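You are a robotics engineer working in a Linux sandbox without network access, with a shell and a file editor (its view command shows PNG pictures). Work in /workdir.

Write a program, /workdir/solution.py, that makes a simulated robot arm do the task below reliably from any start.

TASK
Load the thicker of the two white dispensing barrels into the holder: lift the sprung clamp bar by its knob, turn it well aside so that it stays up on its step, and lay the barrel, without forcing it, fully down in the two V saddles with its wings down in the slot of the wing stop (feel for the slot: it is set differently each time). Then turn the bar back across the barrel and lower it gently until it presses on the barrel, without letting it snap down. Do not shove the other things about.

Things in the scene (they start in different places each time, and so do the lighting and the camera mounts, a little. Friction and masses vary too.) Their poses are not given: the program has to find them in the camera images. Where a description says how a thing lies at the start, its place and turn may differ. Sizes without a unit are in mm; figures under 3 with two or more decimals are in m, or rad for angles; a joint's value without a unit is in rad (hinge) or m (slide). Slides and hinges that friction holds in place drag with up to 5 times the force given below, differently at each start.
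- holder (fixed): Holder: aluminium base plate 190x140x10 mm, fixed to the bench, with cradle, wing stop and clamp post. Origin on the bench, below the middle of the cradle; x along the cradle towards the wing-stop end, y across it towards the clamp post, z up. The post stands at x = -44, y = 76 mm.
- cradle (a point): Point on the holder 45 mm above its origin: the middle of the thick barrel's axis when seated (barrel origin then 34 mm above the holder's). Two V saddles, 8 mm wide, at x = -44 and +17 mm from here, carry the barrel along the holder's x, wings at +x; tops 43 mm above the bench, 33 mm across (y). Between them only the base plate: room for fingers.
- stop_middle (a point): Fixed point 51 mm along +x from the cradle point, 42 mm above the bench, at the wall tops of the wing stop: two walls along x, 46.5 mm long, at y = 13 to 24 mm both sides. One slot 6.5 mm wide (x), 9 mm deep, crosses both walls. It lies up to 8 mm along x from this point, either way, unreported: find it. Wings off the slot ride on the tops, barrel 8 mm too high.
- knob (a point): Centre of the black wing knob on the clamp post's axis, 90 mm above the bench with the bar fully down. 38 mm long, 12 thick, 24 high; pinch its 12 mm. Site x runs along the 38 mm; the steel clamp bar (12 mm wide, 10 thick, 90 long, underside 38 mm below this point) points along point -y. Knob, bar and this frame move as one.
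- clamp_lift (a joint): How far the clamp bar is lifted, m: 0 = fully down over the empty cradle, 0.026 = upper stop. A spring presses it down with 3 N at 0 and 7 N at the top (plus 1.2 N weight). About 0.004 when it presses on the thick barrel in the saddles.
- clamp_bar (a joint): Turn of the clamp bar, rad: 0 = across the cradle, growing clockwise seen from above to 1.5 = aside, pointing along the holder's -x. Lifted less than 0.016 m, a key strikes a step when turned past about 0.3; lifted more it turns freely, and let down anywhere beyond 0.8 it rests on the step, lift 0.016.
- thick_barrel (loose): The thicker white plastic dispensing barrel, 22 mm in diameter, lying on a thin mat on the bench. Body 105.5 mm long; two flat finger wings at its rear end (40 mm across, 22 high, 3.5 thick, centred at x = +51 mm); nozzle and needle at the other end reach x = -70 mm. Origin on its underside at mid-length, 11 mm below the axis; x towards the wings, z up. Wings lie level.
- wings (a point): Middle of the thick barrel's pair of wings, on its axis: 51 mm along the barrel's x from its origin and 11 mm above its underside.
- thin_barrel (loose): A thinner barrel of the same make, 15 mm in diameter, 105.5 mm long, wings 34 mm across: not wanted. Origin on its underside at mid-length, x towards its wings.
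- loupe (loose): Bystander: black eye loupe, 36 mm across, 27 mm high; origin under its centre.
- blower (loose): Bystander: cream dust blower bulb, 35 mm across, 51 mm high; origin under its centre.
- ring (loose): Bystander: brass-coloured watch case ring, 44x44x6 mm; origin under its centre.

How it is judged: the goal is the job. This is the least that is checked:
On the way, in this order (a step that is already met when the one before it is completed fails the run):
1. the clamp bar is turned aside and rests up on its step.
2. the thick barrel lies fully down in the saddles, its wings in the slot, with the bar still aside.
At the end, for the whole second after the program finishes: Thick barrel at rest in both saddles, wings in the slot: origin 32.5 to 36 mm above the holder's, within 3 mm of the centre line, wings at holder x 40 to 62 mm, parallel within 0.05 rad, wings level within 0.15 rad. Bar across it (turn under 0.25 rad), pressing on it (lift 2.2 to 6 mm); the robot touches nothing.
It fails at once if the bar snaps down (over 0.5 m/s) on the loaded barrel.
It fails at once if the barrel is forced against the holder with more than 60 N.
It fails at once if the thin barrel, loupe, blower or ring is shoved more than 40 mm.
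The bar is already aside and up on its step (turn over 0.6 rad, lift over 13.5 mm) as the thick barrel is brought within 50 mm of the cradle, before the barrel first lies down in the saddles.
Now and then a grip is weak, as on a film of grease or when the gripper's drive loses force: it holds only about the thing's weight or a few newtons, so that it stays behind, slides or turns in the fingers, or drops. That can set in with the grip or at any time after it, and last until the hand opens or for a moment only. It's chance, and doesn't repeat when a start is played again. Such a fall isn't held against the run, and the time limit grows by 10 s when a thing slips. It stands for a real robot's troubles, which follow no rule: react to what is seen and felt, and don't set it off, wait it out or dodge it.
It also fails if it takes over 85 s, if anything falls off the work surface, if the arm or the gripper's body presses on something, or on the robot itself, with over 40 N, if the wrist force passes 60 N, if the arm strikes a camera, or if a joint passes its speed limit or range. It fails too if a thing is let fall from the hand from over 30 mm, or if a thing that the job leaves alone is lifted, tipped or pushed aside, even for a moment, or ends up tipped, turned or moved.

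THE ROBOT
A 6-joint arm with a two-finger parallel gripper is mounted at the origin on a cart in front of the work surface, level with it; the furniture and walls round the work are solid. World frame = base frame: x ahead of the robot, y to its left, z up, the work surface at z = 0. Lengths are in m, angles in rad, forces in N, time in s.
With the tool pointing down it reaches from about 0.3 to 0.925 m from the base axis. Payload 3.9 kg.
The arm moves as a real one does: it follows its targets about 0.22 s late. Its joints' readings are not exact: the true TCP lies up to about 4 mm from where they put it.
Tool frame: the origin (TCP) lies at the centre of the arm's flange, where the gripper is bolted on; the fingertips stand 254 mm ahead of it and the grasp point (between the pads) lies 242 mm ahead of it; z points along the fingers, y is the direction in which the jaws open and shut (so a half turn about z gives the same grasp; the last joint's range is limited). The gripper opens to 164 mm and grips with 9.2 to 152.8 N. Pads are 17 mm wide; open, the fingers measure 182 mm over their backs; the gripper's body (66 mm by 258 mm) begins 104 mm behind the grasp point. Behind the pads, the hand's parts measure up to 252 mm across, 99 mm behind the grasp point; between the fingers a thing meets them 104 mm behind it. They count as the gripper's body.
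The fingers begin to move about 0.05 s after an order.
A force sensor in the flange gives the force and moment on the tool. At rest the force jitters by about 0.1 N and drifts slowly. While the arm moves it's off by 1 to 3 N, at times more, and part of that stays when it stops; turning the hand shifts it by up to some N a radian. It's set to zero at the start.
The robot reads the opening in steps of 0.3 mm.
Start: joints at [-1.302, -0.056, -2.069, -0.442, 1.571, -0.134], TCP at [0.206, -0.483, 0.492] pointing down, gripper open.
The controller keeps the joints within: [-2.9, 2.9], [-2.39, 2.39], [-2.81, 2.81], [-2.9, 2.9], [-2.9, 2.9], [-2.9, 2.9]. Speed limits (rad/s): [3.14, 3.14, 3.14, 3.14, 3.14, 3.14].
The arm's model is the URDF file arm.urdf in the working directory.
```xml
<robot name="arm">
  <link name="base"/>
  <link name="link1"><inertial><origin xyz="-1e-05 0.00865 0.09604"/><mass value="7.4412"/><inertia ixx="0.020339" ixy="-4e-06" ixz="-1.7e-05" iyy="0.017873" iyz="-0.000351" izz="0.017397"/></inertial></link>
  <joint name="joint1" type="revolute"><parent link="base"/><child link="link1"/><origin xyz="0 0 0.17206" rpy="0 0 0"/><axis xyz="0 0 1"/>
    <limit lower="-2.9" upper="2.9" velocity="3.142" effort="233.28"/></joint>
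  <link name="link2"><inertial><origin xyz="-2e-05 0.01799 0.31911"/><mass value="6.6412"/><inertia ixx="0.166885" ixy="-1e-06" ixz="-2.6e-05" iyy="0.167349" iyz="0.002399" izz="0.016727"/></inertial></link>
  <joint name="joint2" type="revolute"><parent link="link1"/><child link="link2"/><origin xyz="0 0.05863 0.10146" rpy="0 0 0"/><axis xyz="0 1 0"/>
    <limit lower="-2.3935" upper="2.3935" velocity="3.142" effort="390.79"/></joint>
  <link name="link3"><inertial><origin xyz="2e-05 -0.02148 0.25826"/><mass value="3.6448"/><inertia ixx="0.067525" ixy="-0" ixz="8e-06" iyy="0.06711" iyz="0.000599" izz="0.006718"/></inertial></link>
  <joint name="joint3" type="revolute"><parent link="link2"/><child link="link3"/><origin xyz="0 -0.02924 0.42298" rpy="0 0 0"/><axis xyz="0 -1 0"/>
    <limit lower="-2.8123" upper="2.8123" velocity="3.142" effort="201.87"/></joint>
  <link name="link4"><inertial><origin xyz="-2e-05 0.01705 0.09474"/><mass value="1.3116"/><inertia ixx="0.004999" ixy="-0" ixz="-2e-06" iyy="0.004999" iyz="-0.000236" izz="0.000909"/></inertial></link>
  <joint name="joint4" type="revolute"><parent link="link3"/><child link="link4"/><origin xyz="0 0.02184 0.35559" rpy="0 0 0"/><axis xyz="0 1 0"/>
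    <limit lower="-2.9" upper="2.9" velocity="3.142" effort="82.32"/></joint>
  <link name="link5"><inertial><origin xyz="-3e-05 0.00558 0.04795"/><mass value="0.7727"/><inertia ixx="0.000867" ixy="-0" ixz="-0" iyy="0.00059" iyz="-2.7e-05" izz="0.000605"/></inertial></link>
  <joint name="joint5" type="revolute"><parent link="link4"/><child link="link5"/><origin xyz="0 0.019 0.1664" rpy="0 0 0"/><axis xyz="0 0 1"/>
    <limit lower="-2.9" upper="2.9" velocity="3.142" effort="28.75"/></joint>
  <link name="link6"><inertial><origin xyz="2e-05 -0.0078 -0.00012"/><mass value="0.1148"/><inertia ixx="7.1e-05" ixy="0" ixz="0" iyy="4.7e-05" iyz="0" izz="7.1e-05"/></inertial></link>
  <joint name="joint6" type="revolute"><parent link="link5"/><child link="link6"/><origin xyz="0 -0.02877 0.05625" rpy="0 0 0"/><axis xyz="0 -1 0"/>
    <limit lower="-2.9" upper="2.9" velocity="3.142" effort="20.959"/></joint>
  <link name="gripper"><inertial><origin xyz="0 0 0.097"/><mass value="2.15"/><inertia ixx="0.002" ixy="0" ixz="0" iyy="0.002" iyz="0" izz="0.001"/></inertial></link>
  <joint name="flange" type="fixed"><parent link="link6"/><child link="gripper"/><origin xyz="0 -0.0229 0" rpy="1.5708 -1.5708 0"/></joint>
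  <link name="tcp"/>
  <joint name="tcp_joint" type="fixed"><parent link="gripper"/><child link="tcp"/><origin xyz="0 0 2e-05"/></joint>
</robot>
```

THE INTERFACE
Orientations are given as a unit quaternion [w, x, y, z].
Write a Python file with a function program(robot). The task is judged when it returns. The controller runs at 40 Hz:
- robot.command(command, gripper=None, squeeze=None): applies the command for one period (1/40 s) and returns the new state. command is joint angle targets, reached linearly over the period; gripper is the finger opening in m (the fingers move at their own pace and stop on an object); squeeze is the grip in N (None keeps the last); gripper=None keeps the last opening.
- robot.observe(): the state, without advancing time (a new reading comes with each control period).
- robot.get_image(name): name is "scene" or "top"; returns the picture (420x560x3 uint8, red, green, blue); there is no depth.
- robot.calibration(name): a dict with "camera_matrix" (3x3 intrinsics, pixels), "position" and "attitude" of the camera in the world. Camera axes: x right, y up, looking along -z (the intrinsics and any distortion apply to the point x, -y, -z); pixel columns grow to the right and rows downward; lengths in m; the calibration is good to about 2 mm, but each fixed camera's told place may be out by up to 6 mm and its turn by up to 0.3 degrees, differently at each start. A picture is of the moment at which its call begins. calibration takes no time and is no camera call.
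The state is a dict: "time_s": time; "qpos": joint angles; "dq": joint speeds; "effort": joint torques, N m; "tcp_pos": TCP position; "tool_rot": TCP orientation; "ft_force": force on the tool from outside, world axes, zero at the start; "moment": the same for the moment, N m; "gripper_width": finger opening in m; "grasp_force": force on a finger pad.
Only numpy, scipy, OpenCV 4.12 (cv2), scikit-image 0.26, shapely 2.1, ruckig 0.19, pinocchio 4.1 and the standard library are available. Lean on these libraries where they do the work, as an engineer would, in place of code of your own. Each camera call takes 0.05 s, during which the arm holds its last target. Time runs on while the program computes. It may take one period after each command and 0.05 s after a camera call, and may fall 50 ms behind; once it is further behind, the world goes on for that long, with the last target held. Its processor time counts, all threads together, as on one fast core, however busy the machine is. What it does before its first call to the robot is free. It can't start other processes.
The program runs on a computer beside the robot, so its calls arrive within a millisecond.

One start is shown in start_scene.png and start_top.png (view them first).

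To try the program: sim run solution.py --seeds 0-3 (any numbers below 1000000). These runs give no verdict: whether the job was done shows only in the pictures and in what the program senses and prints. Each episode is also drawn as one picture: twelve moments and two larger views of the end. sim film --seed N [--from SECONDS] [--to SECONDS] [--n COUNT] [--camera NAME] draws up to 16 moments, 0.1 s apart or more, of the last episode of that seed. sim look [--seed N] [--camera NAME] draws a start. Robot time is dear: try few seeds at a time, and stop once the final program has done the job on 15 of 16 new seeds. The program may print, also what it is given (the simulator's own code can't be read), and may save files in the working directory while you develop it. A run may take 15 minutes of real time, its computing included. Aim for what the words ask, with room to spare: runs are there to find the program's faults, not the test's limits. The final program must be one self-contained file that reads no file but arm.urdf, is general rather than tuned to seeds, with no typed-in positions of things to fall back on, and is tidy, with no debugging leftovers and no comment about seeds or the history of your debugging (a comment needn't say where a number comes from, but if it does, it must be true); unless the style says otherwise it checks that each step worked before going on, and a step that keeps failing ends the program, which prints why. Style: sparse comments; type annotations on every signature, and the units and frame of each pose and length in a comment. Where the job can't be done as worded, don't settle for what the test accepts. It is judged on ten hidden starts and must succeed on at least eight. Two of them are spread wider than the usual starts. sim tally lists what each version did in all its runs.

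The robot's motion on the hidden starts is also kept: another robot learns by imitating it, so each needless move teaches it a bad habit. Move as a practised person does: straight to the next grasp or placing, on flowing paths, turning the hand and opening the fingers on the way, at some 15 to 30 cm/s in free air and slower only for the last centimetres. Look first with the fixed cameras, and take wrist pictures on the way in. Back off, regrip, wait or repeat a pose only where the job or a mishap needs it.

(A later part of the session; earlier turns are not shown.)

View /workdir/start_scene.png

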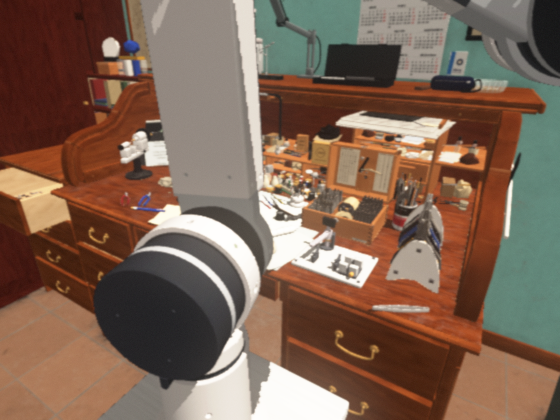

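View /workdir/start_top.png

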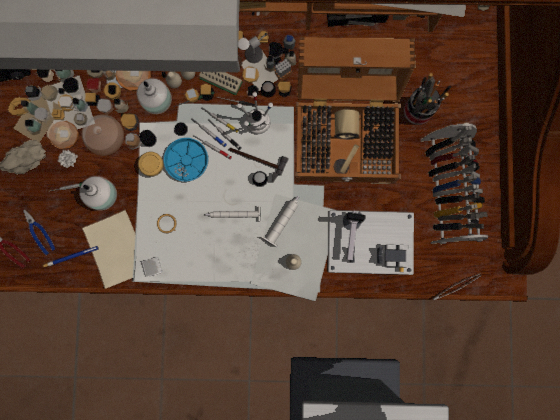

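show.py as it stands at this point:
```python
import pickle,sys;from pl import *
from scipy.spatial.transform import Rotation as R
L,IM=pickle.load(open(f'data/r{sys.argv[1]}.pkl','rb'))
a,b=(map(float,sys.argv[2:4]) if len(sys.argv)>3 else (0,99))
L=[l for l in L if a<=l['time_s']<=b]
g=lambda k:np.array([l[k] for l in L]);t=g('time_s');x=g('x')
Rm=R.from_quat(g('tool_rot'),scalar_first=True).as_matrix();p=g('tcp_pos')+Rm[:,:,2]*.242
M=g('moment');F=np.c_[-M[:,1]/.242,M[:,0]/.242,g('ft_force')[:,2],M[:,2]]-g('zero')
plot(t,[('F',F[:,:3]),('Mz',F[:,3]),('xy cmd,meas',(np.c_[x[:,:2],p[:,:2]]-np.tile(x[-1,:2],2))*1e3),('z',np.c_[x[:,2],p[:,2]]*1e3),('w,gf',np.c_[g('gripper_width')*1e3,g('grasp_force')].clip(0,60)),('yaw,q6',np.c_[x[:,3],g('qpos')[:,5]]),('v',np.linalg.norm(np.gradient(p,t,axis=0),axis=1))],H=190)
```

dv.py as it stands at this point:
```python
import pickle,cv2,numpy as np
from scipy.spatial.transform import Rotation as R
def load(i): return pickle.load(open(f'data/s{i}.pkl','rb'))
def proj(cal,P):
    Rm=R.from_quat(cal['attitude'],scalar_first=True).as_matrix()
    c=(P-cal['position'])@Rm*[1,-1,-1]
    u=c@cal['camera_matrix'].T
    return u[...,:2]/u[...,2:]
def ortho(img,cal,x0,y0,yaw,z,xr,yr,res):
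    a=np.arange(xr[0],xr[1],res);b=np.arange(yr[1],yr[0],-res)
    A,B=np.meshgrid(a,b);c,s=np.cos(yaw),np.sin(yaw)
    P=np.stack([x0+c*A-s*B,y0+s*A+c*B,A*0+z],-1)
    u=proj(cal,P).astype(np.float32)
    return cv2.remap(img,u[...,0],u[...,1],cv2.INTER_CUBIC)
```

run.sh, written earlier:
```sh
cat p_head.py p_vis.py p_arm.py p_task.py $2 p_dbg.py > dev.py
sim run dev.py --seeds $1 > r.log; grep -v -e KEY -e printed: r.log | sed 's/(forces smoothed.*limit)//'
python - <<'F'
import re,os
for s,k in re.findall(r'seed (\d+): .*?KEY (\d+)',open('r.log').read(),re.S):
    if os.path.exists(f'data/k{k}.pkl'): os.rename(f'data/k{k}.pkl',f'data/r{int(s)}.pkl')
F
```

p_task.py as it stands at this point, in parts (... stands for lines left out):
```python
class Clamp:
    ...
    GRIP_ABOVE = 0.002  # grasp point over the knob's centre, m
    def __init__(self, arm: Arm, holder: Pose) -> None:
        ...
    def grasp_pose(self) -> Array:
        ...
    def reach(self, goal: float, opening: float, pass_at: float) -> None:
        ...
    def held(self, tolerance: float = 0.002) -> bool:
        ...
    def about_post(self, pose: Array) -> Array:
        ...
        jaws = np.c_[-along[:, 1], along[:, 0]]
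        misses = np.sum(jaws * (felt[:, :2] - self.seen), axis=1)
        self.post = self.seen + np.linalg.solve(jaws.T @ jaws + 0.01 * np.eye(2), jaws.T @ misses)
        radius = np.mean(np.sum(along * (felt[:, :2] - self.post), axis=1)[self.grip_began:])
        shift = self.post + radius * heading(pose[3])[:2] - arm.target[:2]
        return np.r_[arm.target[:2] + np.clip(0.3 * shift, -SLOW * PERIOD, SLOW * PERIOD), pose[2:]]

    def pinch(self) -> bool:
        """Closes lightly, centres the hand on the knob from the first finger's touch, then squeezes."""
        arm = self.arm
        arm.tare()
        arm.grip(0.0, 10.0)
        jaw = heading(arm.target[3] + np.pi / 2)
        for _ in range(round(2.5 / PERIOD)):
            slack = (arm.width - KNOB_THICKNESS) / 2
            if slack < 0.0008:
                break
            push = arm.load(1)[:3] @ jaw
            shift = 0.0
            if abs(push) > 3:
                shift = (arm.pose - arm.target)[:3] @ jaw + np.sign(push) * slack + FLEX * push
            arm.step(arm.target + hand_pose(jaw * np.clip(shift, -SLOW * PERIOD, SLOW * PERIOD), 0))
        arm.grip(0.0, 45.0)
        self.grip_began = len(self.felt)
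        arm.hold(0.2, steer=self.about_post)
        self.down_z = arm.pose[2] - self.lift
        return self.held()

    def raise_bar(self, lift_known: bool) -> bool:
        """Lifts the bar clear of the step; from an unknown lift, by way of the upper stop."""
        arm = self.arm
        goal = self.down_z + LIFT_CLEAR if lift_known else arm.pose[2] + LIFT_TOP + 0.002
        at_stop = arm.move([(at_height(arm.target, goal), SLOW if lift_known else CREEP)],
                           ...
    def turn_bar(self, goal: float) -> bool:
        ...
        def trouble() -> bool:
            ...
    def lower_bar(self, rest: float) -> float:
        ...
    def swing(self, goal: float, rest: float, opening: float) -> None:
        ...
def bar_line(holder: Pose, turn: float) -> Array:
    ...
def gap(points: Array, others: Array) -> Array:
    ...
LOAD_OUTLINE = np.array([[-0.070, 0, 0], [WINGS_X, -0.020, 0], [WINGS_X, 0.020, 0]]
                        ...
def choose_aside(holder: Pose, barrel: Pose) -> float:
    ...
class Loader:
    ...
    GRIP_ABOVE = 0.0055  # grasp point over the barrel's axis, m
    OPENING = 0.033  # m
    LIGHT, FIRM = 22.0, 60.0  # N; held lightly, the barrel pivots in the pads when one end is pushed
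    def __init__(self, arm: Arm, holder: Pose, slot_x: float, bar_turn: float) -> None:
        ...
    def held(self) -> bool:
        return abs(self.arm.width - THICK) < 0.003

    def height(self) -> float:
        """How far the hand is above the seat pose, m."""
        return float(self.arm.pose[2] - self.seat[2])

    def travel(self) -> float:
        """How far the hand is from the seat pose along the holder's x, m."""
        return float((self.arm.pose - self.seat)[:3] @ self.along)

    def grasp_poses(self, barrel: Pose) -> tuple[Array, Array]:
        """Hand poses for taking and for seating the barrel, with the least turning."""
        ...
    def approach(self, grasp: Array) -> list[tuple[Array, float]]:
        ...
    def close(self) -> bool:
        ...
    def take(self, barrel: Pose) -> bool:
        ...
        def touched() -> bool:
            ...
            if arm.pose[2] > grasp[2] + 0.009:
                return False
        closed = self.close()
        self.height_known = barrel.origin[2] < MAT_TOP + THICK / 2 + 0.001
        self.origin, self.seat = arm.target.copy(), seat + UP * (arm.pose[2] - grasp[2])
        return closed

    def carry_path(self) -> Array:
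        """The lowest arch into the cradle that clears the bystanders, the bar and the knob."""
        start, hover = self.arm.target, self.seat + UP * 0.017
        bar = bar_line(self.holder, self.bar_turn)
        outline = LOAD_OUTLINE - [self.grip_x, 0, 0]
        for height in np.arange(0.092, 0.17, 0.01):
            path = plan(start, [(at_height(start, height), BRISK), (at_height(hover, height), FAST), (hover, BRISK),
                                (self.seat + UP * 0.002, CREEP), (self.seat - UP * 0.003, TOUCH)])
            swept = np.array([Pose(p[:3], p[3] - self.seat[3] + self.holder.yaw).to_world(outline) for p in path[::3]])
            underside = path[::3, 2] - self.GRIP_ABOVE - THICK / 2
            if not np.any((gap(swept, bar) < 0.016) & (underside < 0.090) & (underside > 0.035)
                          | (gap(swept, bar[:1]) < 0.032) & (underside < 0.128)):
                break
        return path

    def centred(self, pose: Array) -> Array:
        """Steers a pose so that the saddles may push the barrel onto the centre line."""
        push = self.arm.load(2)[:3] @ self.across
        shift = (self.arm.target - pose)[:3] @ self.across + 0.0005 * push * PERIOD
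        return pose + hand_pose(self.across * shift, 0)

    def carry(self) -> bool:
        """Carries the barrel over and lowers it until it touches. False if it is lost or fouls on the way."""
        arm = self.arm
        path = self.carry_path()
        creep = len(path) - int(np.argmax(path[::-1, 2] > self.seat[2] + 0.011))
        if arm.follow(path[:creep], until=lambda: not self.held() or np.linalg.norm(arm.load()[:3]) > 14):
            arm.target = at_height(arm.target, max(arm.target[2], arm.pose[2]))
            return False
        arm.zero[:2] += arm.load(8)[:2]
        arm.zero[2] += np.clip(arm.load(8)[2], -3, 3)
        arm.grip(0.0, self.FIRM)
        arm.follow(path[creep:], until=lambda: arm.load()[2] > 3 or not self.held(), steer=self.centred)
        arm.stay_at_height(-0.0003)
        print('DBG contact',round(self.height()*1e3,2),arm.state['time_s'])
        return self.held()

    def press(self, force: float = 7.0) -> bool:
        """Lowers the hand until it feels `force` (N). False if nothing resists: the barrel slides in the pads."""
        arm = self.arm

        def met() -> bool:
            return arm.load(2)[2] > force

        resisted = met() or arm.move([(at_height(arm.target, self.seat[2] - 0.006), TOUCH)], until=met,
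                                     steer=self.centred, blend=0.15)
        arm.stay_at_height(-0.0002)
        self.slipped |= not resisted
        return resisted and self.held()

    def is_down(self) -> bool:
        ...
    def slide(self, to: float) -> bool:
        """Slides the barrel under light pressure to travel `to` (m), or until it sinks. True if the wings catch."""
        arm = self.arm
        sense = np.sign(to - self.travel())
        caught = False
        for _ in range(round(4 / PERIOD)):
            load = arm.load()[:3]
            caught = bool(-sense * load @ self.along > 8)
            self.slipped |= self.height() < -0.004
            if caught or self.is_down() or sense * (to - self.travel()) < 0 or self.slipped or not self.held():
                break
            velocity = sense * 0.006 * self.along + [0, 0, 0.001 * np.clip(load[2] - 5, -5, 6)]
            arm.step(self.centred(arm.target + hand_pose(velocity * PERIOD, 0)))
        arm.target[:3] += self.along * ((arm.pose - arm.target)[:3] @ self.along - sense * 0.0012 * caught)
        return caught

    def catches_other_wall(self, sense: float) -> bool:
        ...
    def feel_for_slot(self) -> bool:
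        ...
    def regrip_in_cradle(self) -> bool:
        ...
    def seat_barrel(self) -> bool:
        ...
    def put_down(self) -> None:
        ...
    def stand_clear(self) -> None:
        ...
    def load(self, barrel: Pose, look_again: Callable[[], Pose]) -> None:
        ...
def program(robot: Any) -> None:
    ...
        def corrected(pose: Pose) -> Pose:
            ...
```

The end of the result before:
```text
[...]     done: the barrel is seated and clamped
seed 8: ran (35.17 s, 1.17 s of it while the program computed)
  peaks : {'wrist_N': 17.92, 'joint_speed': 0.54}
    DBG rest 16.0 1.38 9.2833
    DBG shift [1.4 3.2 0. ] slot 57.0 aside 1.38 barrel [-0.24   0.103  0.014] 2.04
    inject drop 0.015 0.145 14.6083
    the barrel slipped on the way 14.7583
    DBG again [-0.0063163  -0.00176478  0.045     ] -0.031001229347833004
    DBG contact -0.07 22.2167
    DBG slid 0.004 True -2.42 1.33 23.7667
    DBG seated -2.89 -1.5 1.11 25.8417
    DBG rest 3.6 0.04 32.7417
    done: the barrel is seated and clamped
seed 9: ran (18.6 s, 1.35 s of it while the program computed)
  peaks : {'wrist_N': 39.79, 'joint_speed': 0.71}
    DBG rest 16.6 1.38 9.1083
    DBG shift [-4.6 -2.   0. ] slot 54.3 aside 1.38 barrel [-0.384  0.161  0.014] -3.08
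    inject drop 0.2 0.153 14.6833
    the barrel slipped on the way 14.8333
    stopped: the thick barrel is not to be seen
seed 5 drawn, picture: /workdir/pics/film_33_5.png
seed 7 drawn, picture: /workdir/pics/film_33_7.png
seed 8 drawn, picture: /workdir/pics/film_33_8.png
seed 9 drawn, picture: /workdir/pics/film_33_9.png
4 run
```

```bash
cd /workdir; python show.py 9; python - <<'E'
import pickle,cv2,numpy as np
T=[]
for s in(5,7,8,9):
    L,IM=pickle.load(open(f'data/r{s}.pkl','rb'))
    T.append(np.hstack([cv2.resize(IM[k][2][130:320,130:450,::-1],None,fx=2.5,fy=2.5,interpolation=cv2.INTER_CUBIC) for k in(0,-1)]))
cv2.imwrite('z2.png',np.vstack(T))
E
```

View /workdir/z2.png

View /workdir/z.png

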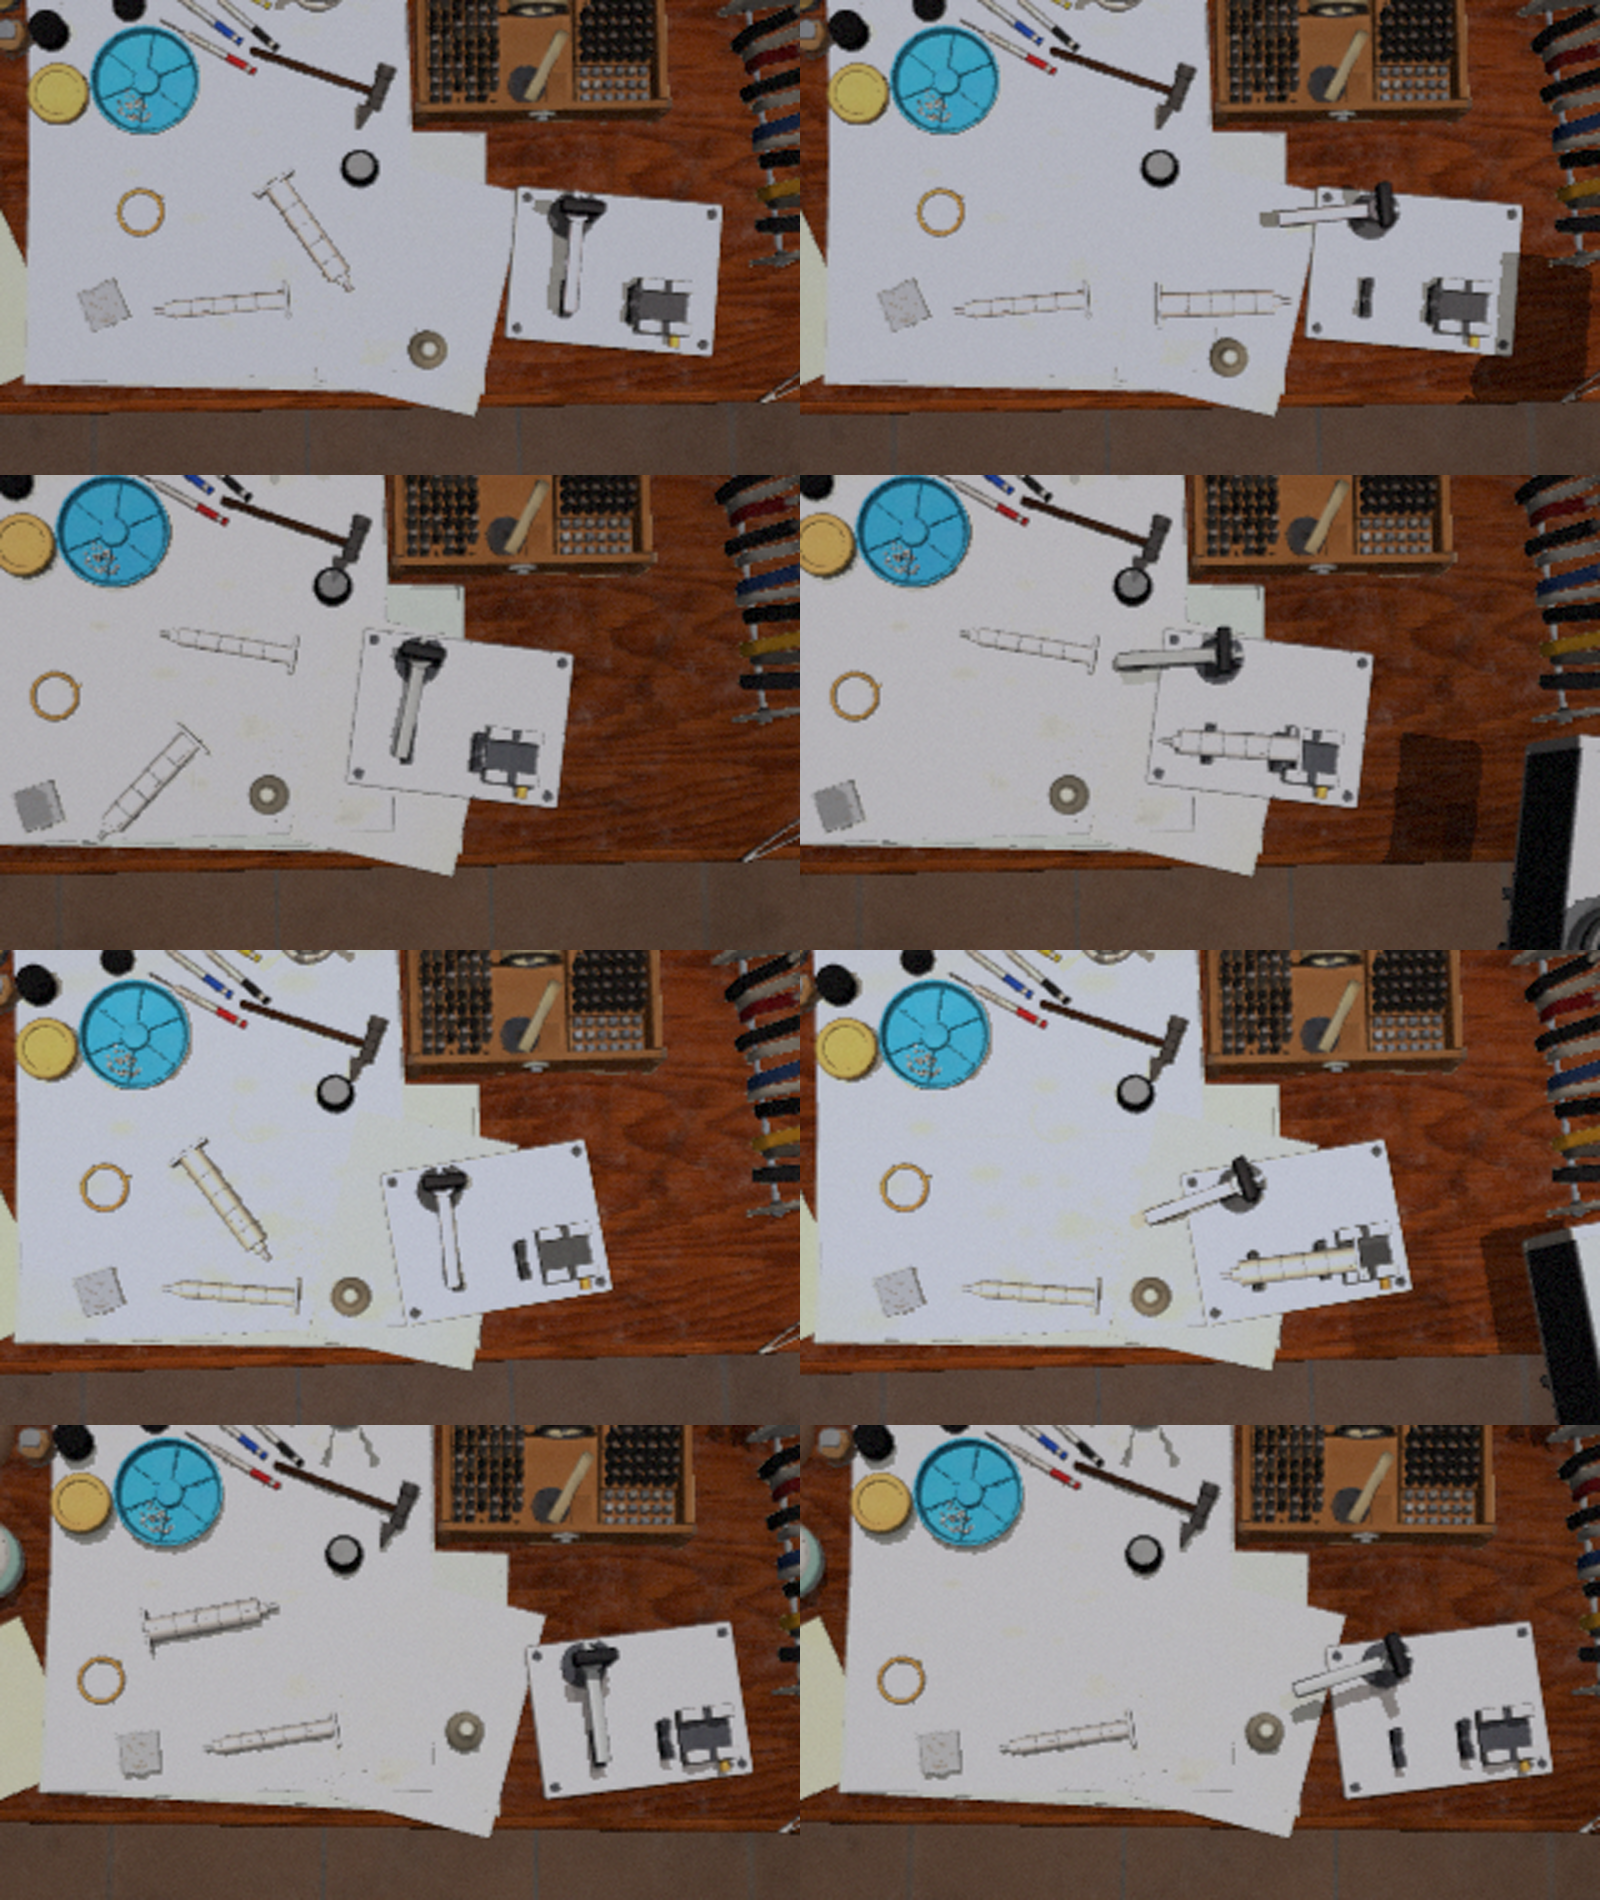

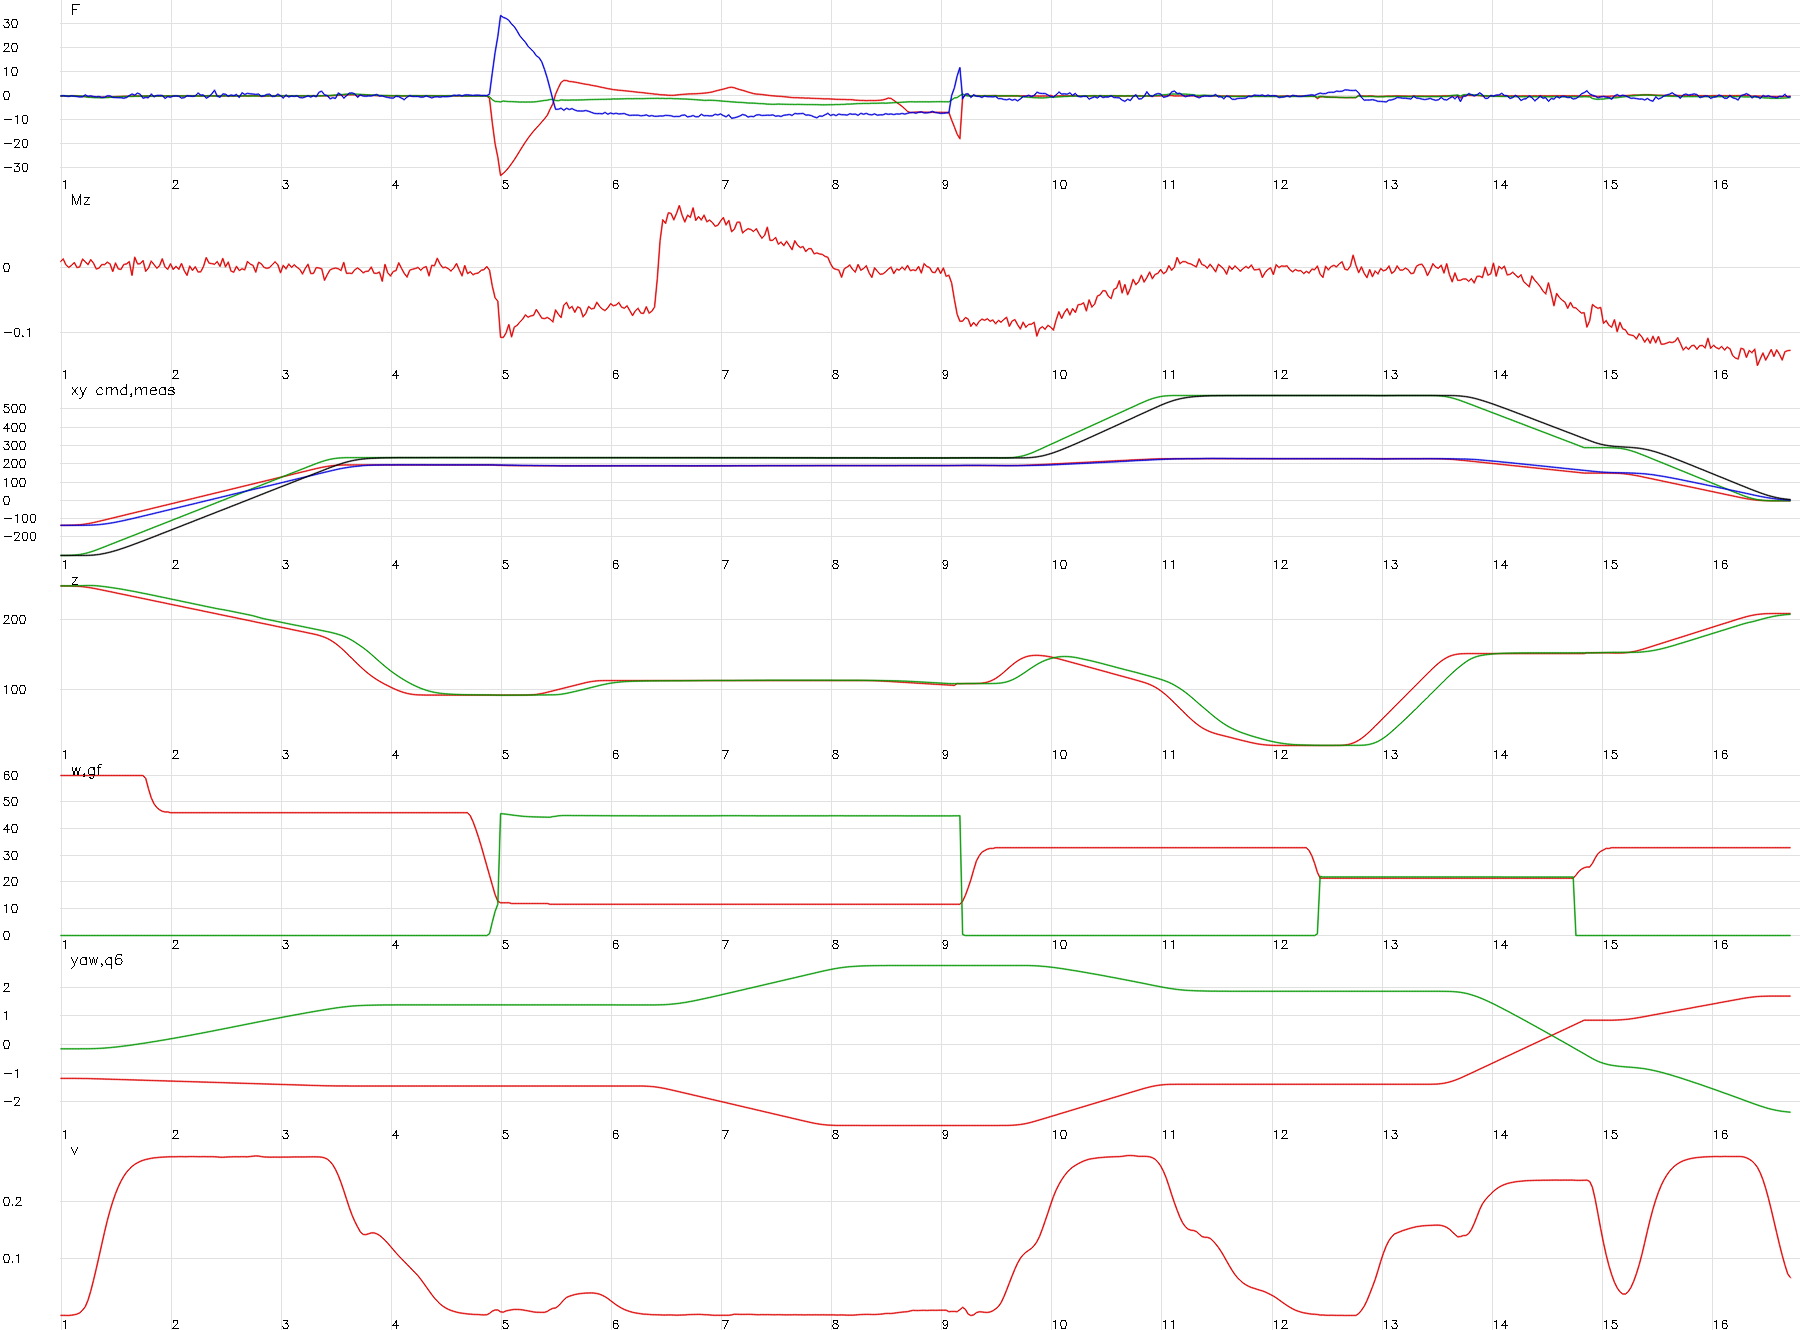

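```bash
cd /workdir; sim film --seed 9 --from 14.6 --to 16.2 --n 12 --camera top
```

```text
picture: /workdir/pics/part_1_9.png
```

View /workdir/pics/part_1_9.png

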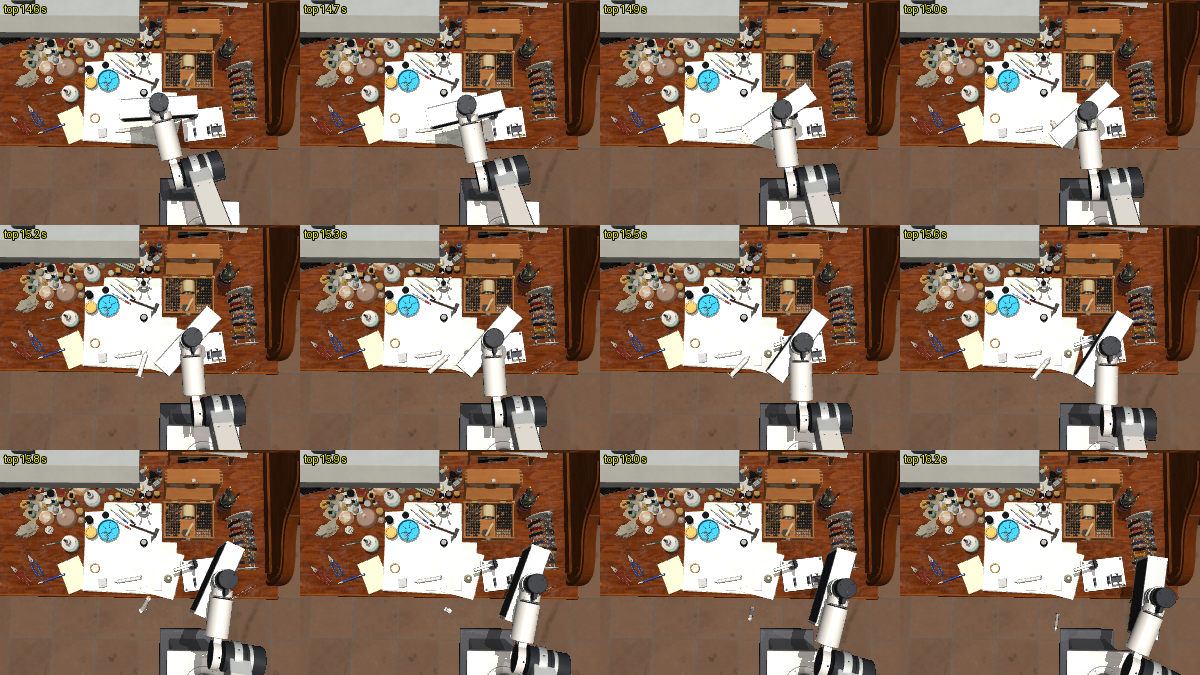

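```bash
cd /workdir; python - <<'E'
s=open('p_task.py').read()
def sub(a,b):
    global s;assert a in s,a;s=s.replace(a,b)
a=s.index('    def pinch(');b=s.index('        arm.grip(0.0, 45.0)')
s=s[:a]+'''    def pinch(self) -> bool:
        """Closes slowly, centres the hand on the knob from the first finger's touch, then squeezes."""
        arm = self.arm
        arm.tare()
        jaw = heading(arm.target[3] + np.pi / 2)
        start = arm.pose[:3] @ jaw
        middle = None  # of the knob, along the jaws, m
        for _ in range(round(3 / PERIOD)):
            slack = (arm.width - KNOB_THICKNESS) / 2
            if slack < 0.001:
                break
            push = arm.load(1)[:3] @ jaw
            if abs(push) > 1.5:
                middle = arm.pose[:3] @ jaw + np.sign(push) * slack + FLEX * push
            shift, room = 0.0, 0.0
            if middle is not None:
                shift = np.clip(middle - arm.target[:3] @ jaw, -SLOW * PERIOD, SLOW * PERIOD)
                room = KNOB_THICKNESS + 2 * abs(middle - arm.pose[:3] @ jaw)
            arm.grip(max(arm.opening - SLOW * PERIOD, room), 10.0)
            arm.step(arm.target + hand_pose(jaw * shift, 0))
'''.replace("        start = arm.pose[:3] @ jaw\n","")+s[b:]
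a=s.index('    def carry_path(');b=s.index('    def centred(')
s=s[:a]+'''    def clears_clamp(self, path: Array) -> bool:
        bar = bar_line(self.holder, self.bar_turn)
        outline = LOAD_OUTLINE - [self.grip_x, 0, 0]
        swept = np.array([Pose(p[:3], p[3] - self.seat[3] + self.holder.yaw).to_world(outline) for p in path])
        underside = path[:, 2] - self.GRIP_ABOVE - THICK / 2
        return not np.any((gap(swept, bar) < 0.016) & (underside < 0.090) & (underside > 0.035)
                          | (gap(swept, bar[:1]) < 0.032) & (underside < 0.128))

    def carry_path(self) -> Array:
        """The lowest and straightest arch into the cradle that clears the bystanders, the bar and the knob."""
        start, hover = self.arm.target, self.seat + UP * 0.017
        descent = [(hover, BRISK), (self.seat + UP * 0.002, CREEP), (self.seat - UP * 0.003, TOUCH)]
        for height in (0.092, 0.115, 0.155):
            # Shares of the way across the cradle and of the turn that are done by six tenths of the way along it.
            for sideways, turned in ((0.6, 0.6), (0.6, 1.0), (0.9, 0.6), (0.9, 1.0)):
                via = start + (hover - start) * [0.6, 0.6, 0, turned, 0]
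                via[:3] += self.across * (sideways - 0.6) * ((hover - start)[:3] @ self.across)
                legs = [(at_height(start, height), BRISK), (at_height(via, height), FAST),
                        (at_height(hover, height), FAST)]
                if self.clears_clamp(plan(start, legs + descent[:1])[::3]):
                    return plan(start, legs + descent)
        return plan(start, legs + descent)

'''+s[b:]
sub("self.slipped |= self.height() < -0.004","self.slipped |= self.height() < self.lowest()")
sub("self.seat[2] - 0.006), TOUCH)], until=met,\n                                     steer","self.seat[2] + self.lowest()), TOUCH)],\n                                     until=met, steer")
sub("    def travel(self)",'''    def lowest(self) -> float:
        """The height (m) below which the barrel must be sliding up the pads."""
        return -0.004 if self.height_known else -0.008

    def travel(self)''')
sub("        path = self.carry_path()\n","        path = self.carry_path()\n        print('DBG arch',path[:,2].max().round(3),len(path)/40)\n")
open('p_task.py','w').write(s)
E
cat > b3.py <<'E'
exec(open('p_head.py').read()+open('p_vis.py').read()+open('p_arm.py').read()+open('p_task.py').read())
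from dv import load
import time
class A: pass
for i in range(16):
    d=load(i);v=View(d['top'][:2],d['top_cal']);h=find_holder(v);b=find_barrel(v,h);t=choose_aside(h,b)
    a=A();a.target=np.r_[0,0,0,h.yaw+np.pi-t,0];l=Loader(a,h,guess_slot(v,h),t);g,l.seat=l.grasp_poses(b);a.target=g
    t0=time.process_time();p=l.carry_path();print(i,p[:,2].max().round(3),len(p)/40,round(l.seat[3]-g[3],2),g[4],round(time.process_time()-t0,3))
E
python b3.py
cat > inj_off.py <<'E'

_fh=find_holder;_fb=find_barrel;_o=[]
def find_holder(v):
    h=_fh(v);x=_gs(v,h);e={54.3:(-.008,.005,0),48.5:(-.005,.005,0)};o=np.array(e[min(e,key=lambda k:abs(k-x*1e3))]);v.position=v.position+o;print('inject',o);return _fh(v)
_gs=guess_slot
E
bash run.sh 1,9 inj_off.py; python show.py 9 4 10
```

View /workdir/z.png

```text
0 0.092 4.95 2.4 -0.0 0.002
1 0.115 4.75 1.62 -0.0 0.005
2 0.092 4.45 -0.53 -0.0 0.001
3 0.115 5.525 -2.72 -0.0 0.004
4 0.092 5.25 2.64 -0.0 0.002
5 0.115 5.25 -2.28 -0.0 0.006
6 0.092 4.85 0.36 -0.0 0.001
7 0.092 4.25 -0.94 -0.0 0.001
8 0.155 5.225 -2.04 -0.0 0.006
9 0.115 5.3 3.08 -0.0 0.012
10 0.115 4.3 1.27 -0.12 0.004
11 0.092 5.275 2.89 0.0 0.002
12 0.155 5.625 -2.76 -0.0 0.01
13 0.092 4.95 2.42 -0.0 0.001
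14 0.092 4.45 -0.13 -0.0 0.001
15 0.092 5.525 -3.06 -0.0 0.002
seed 1: ran (27.41 s, 0.66 s of it while the program computed)
  peaks : {'wrist_N': 16.26, 'joint_speed': 0.67}
    inject [-0.005  0.005  0.   ]
    DBG rest 16.0 1.38 9.9333
    DBG shift [ 11.6 -12.3   0. ] slot 48.5 aside 1.38 barrel [-0.282  0.143  0.014] -1.63
    DBG arch 0.115 4.75
    DBG contact 0.05 17.8833
    DBG seated 0.05 0.03 0.02 17.8833
    DBG rest 3.1 0.04 24.9833
    done: the barrel is seated and clamped
seed 9: ran (27.51 s, 0.86 s of it while the program computed)
  peaks : {'wrist_N': 11.22, 'joint_speed': 0.72}
    inject [-0.008  0.005  0.   ]
    DBG rest 16.0 1.38 9.7333
    DBG shift [ 2.6 -6.6  0. ] slot 54.3 aside 1.38 barrel [-0.383  0.161  0.014] -3.08
    DBG arch 0.115 5.3
    DBG contact -0.69 18.0333
    DBG seated -0.76 0.06 0.28 18.0583
    DBG rest 3.6 0.04 25.0833
    done: the barrel is seated and clamped
seed 1 drawn, picture: /workdir/pics/film_35_1.png
seed 9 drawn, picture: /workdir/pics/film_35_9.png
2 run
```

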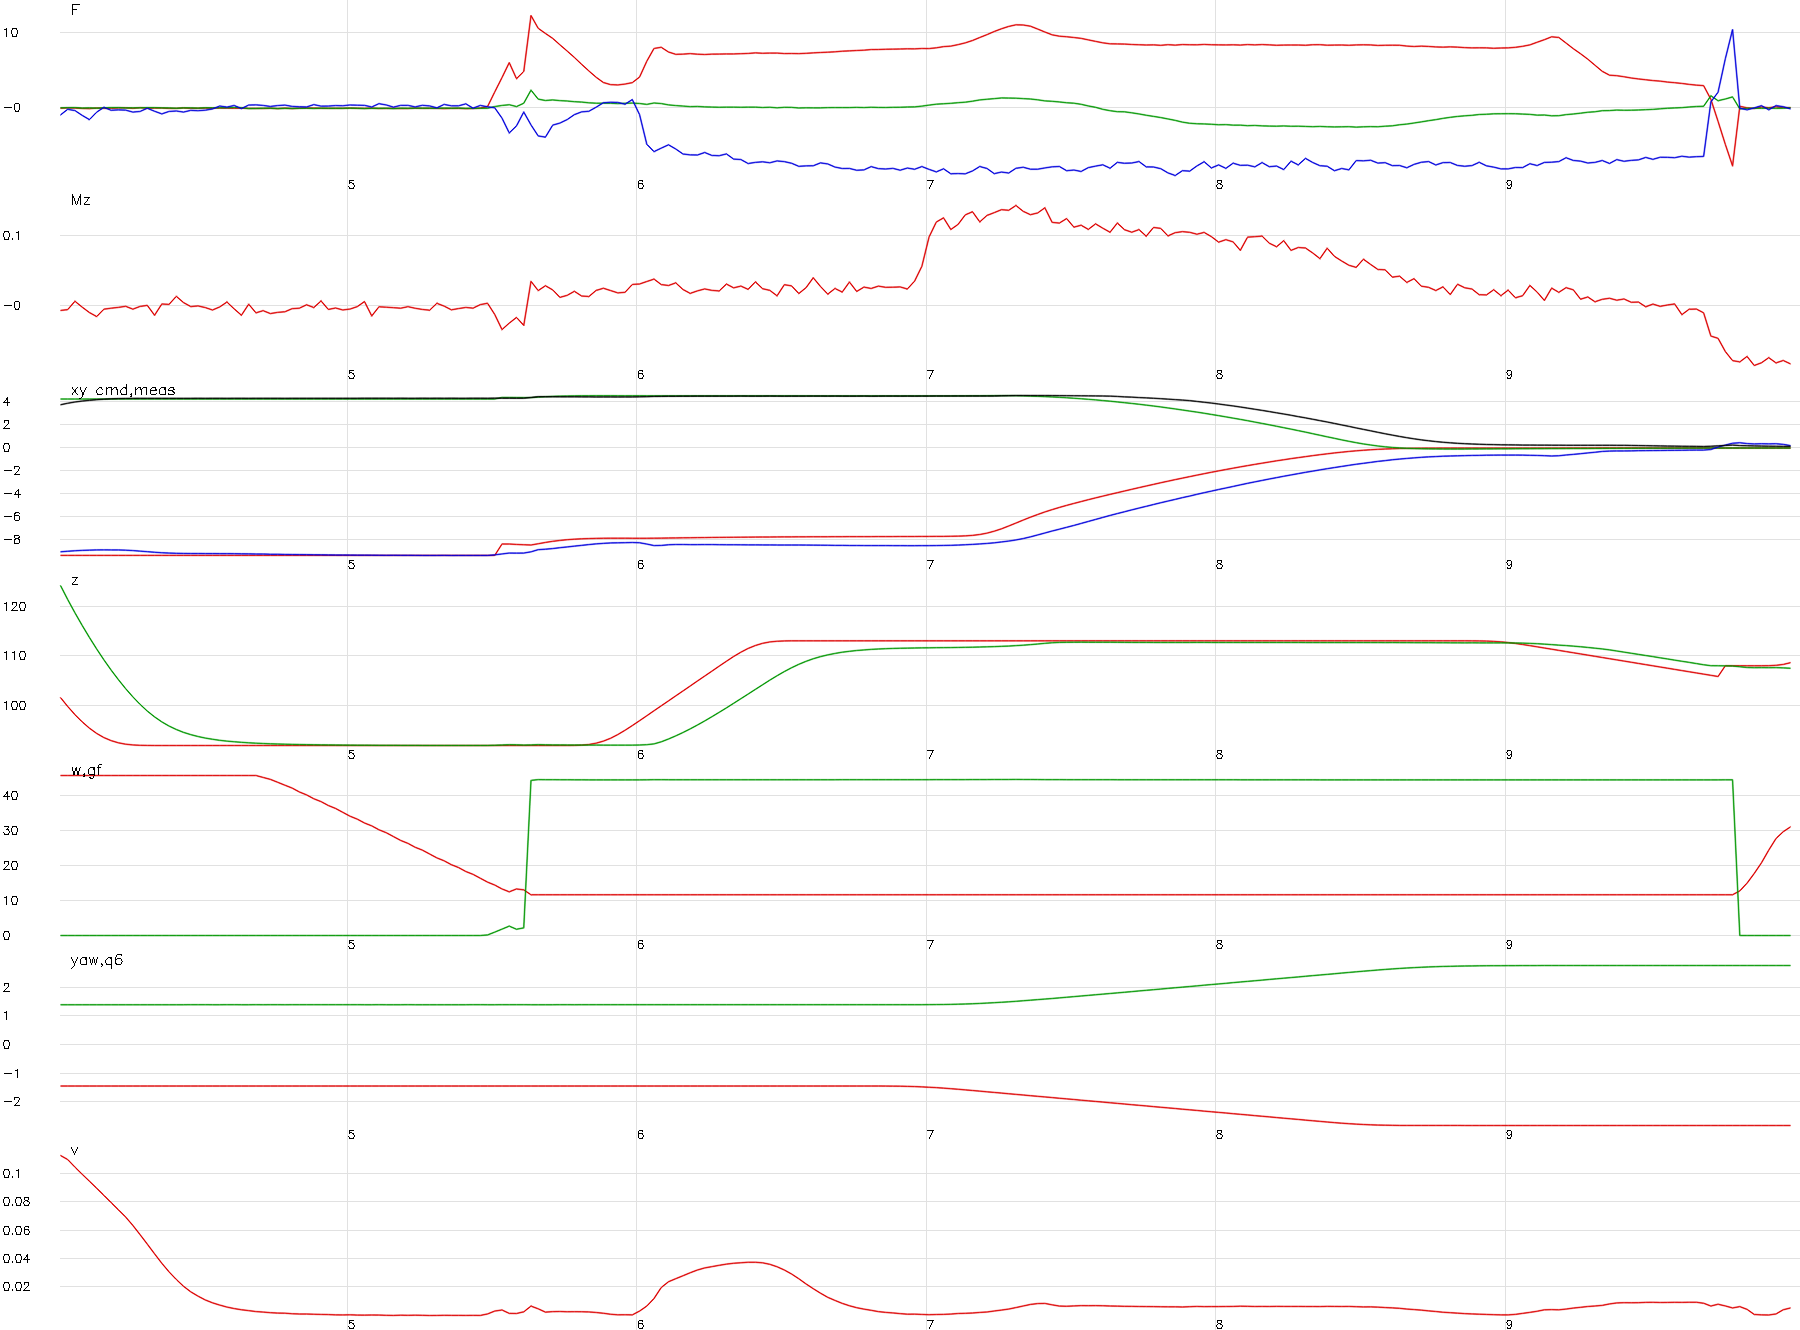

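```bash
cd /workdir; sed -i 's/(-.008,.005,0)/(.008,.009,0)/' inj_off.py; bash run.sh 9 inj_off.py; python show.py 9 4 10; mkdir -p looks; for s in $(seq 100 179); do f=$(sim look --seed $s --camera top | sed 's/picture: //'); mv $f looks/$s.png; done; python -c "
import cv2;print(cv2.imread('looks/100.png').shape)"
```

View /workdir/z.png

```text
seed 9: ran (27.64 s, 0.69 s of it while the program computed)
  peaks : {'wrist_N': 11.44, 'joint_speed': 0.72}
    inject [0.008 0.009 0.   ]
    DBG rest 16.0 1.38 9.8667
    DBG shift [-13.2 -10.7   0. ] slot 54.3 aside 1.38 barrel [-0.383  0.161  0.014] -3.08
    DBG arch 0.115 5.3
    DBG contact -0.64 18.1417
    DBG seated -0.7 -0.0 0.18 18.1667
    DBG rest 3.4 0.04 25.2167
    done: the barrel is seated and clamped
seed 9 drawn, picture: /workdir/pics/film_36_9.png
1 run
(420, 560, 3)
```

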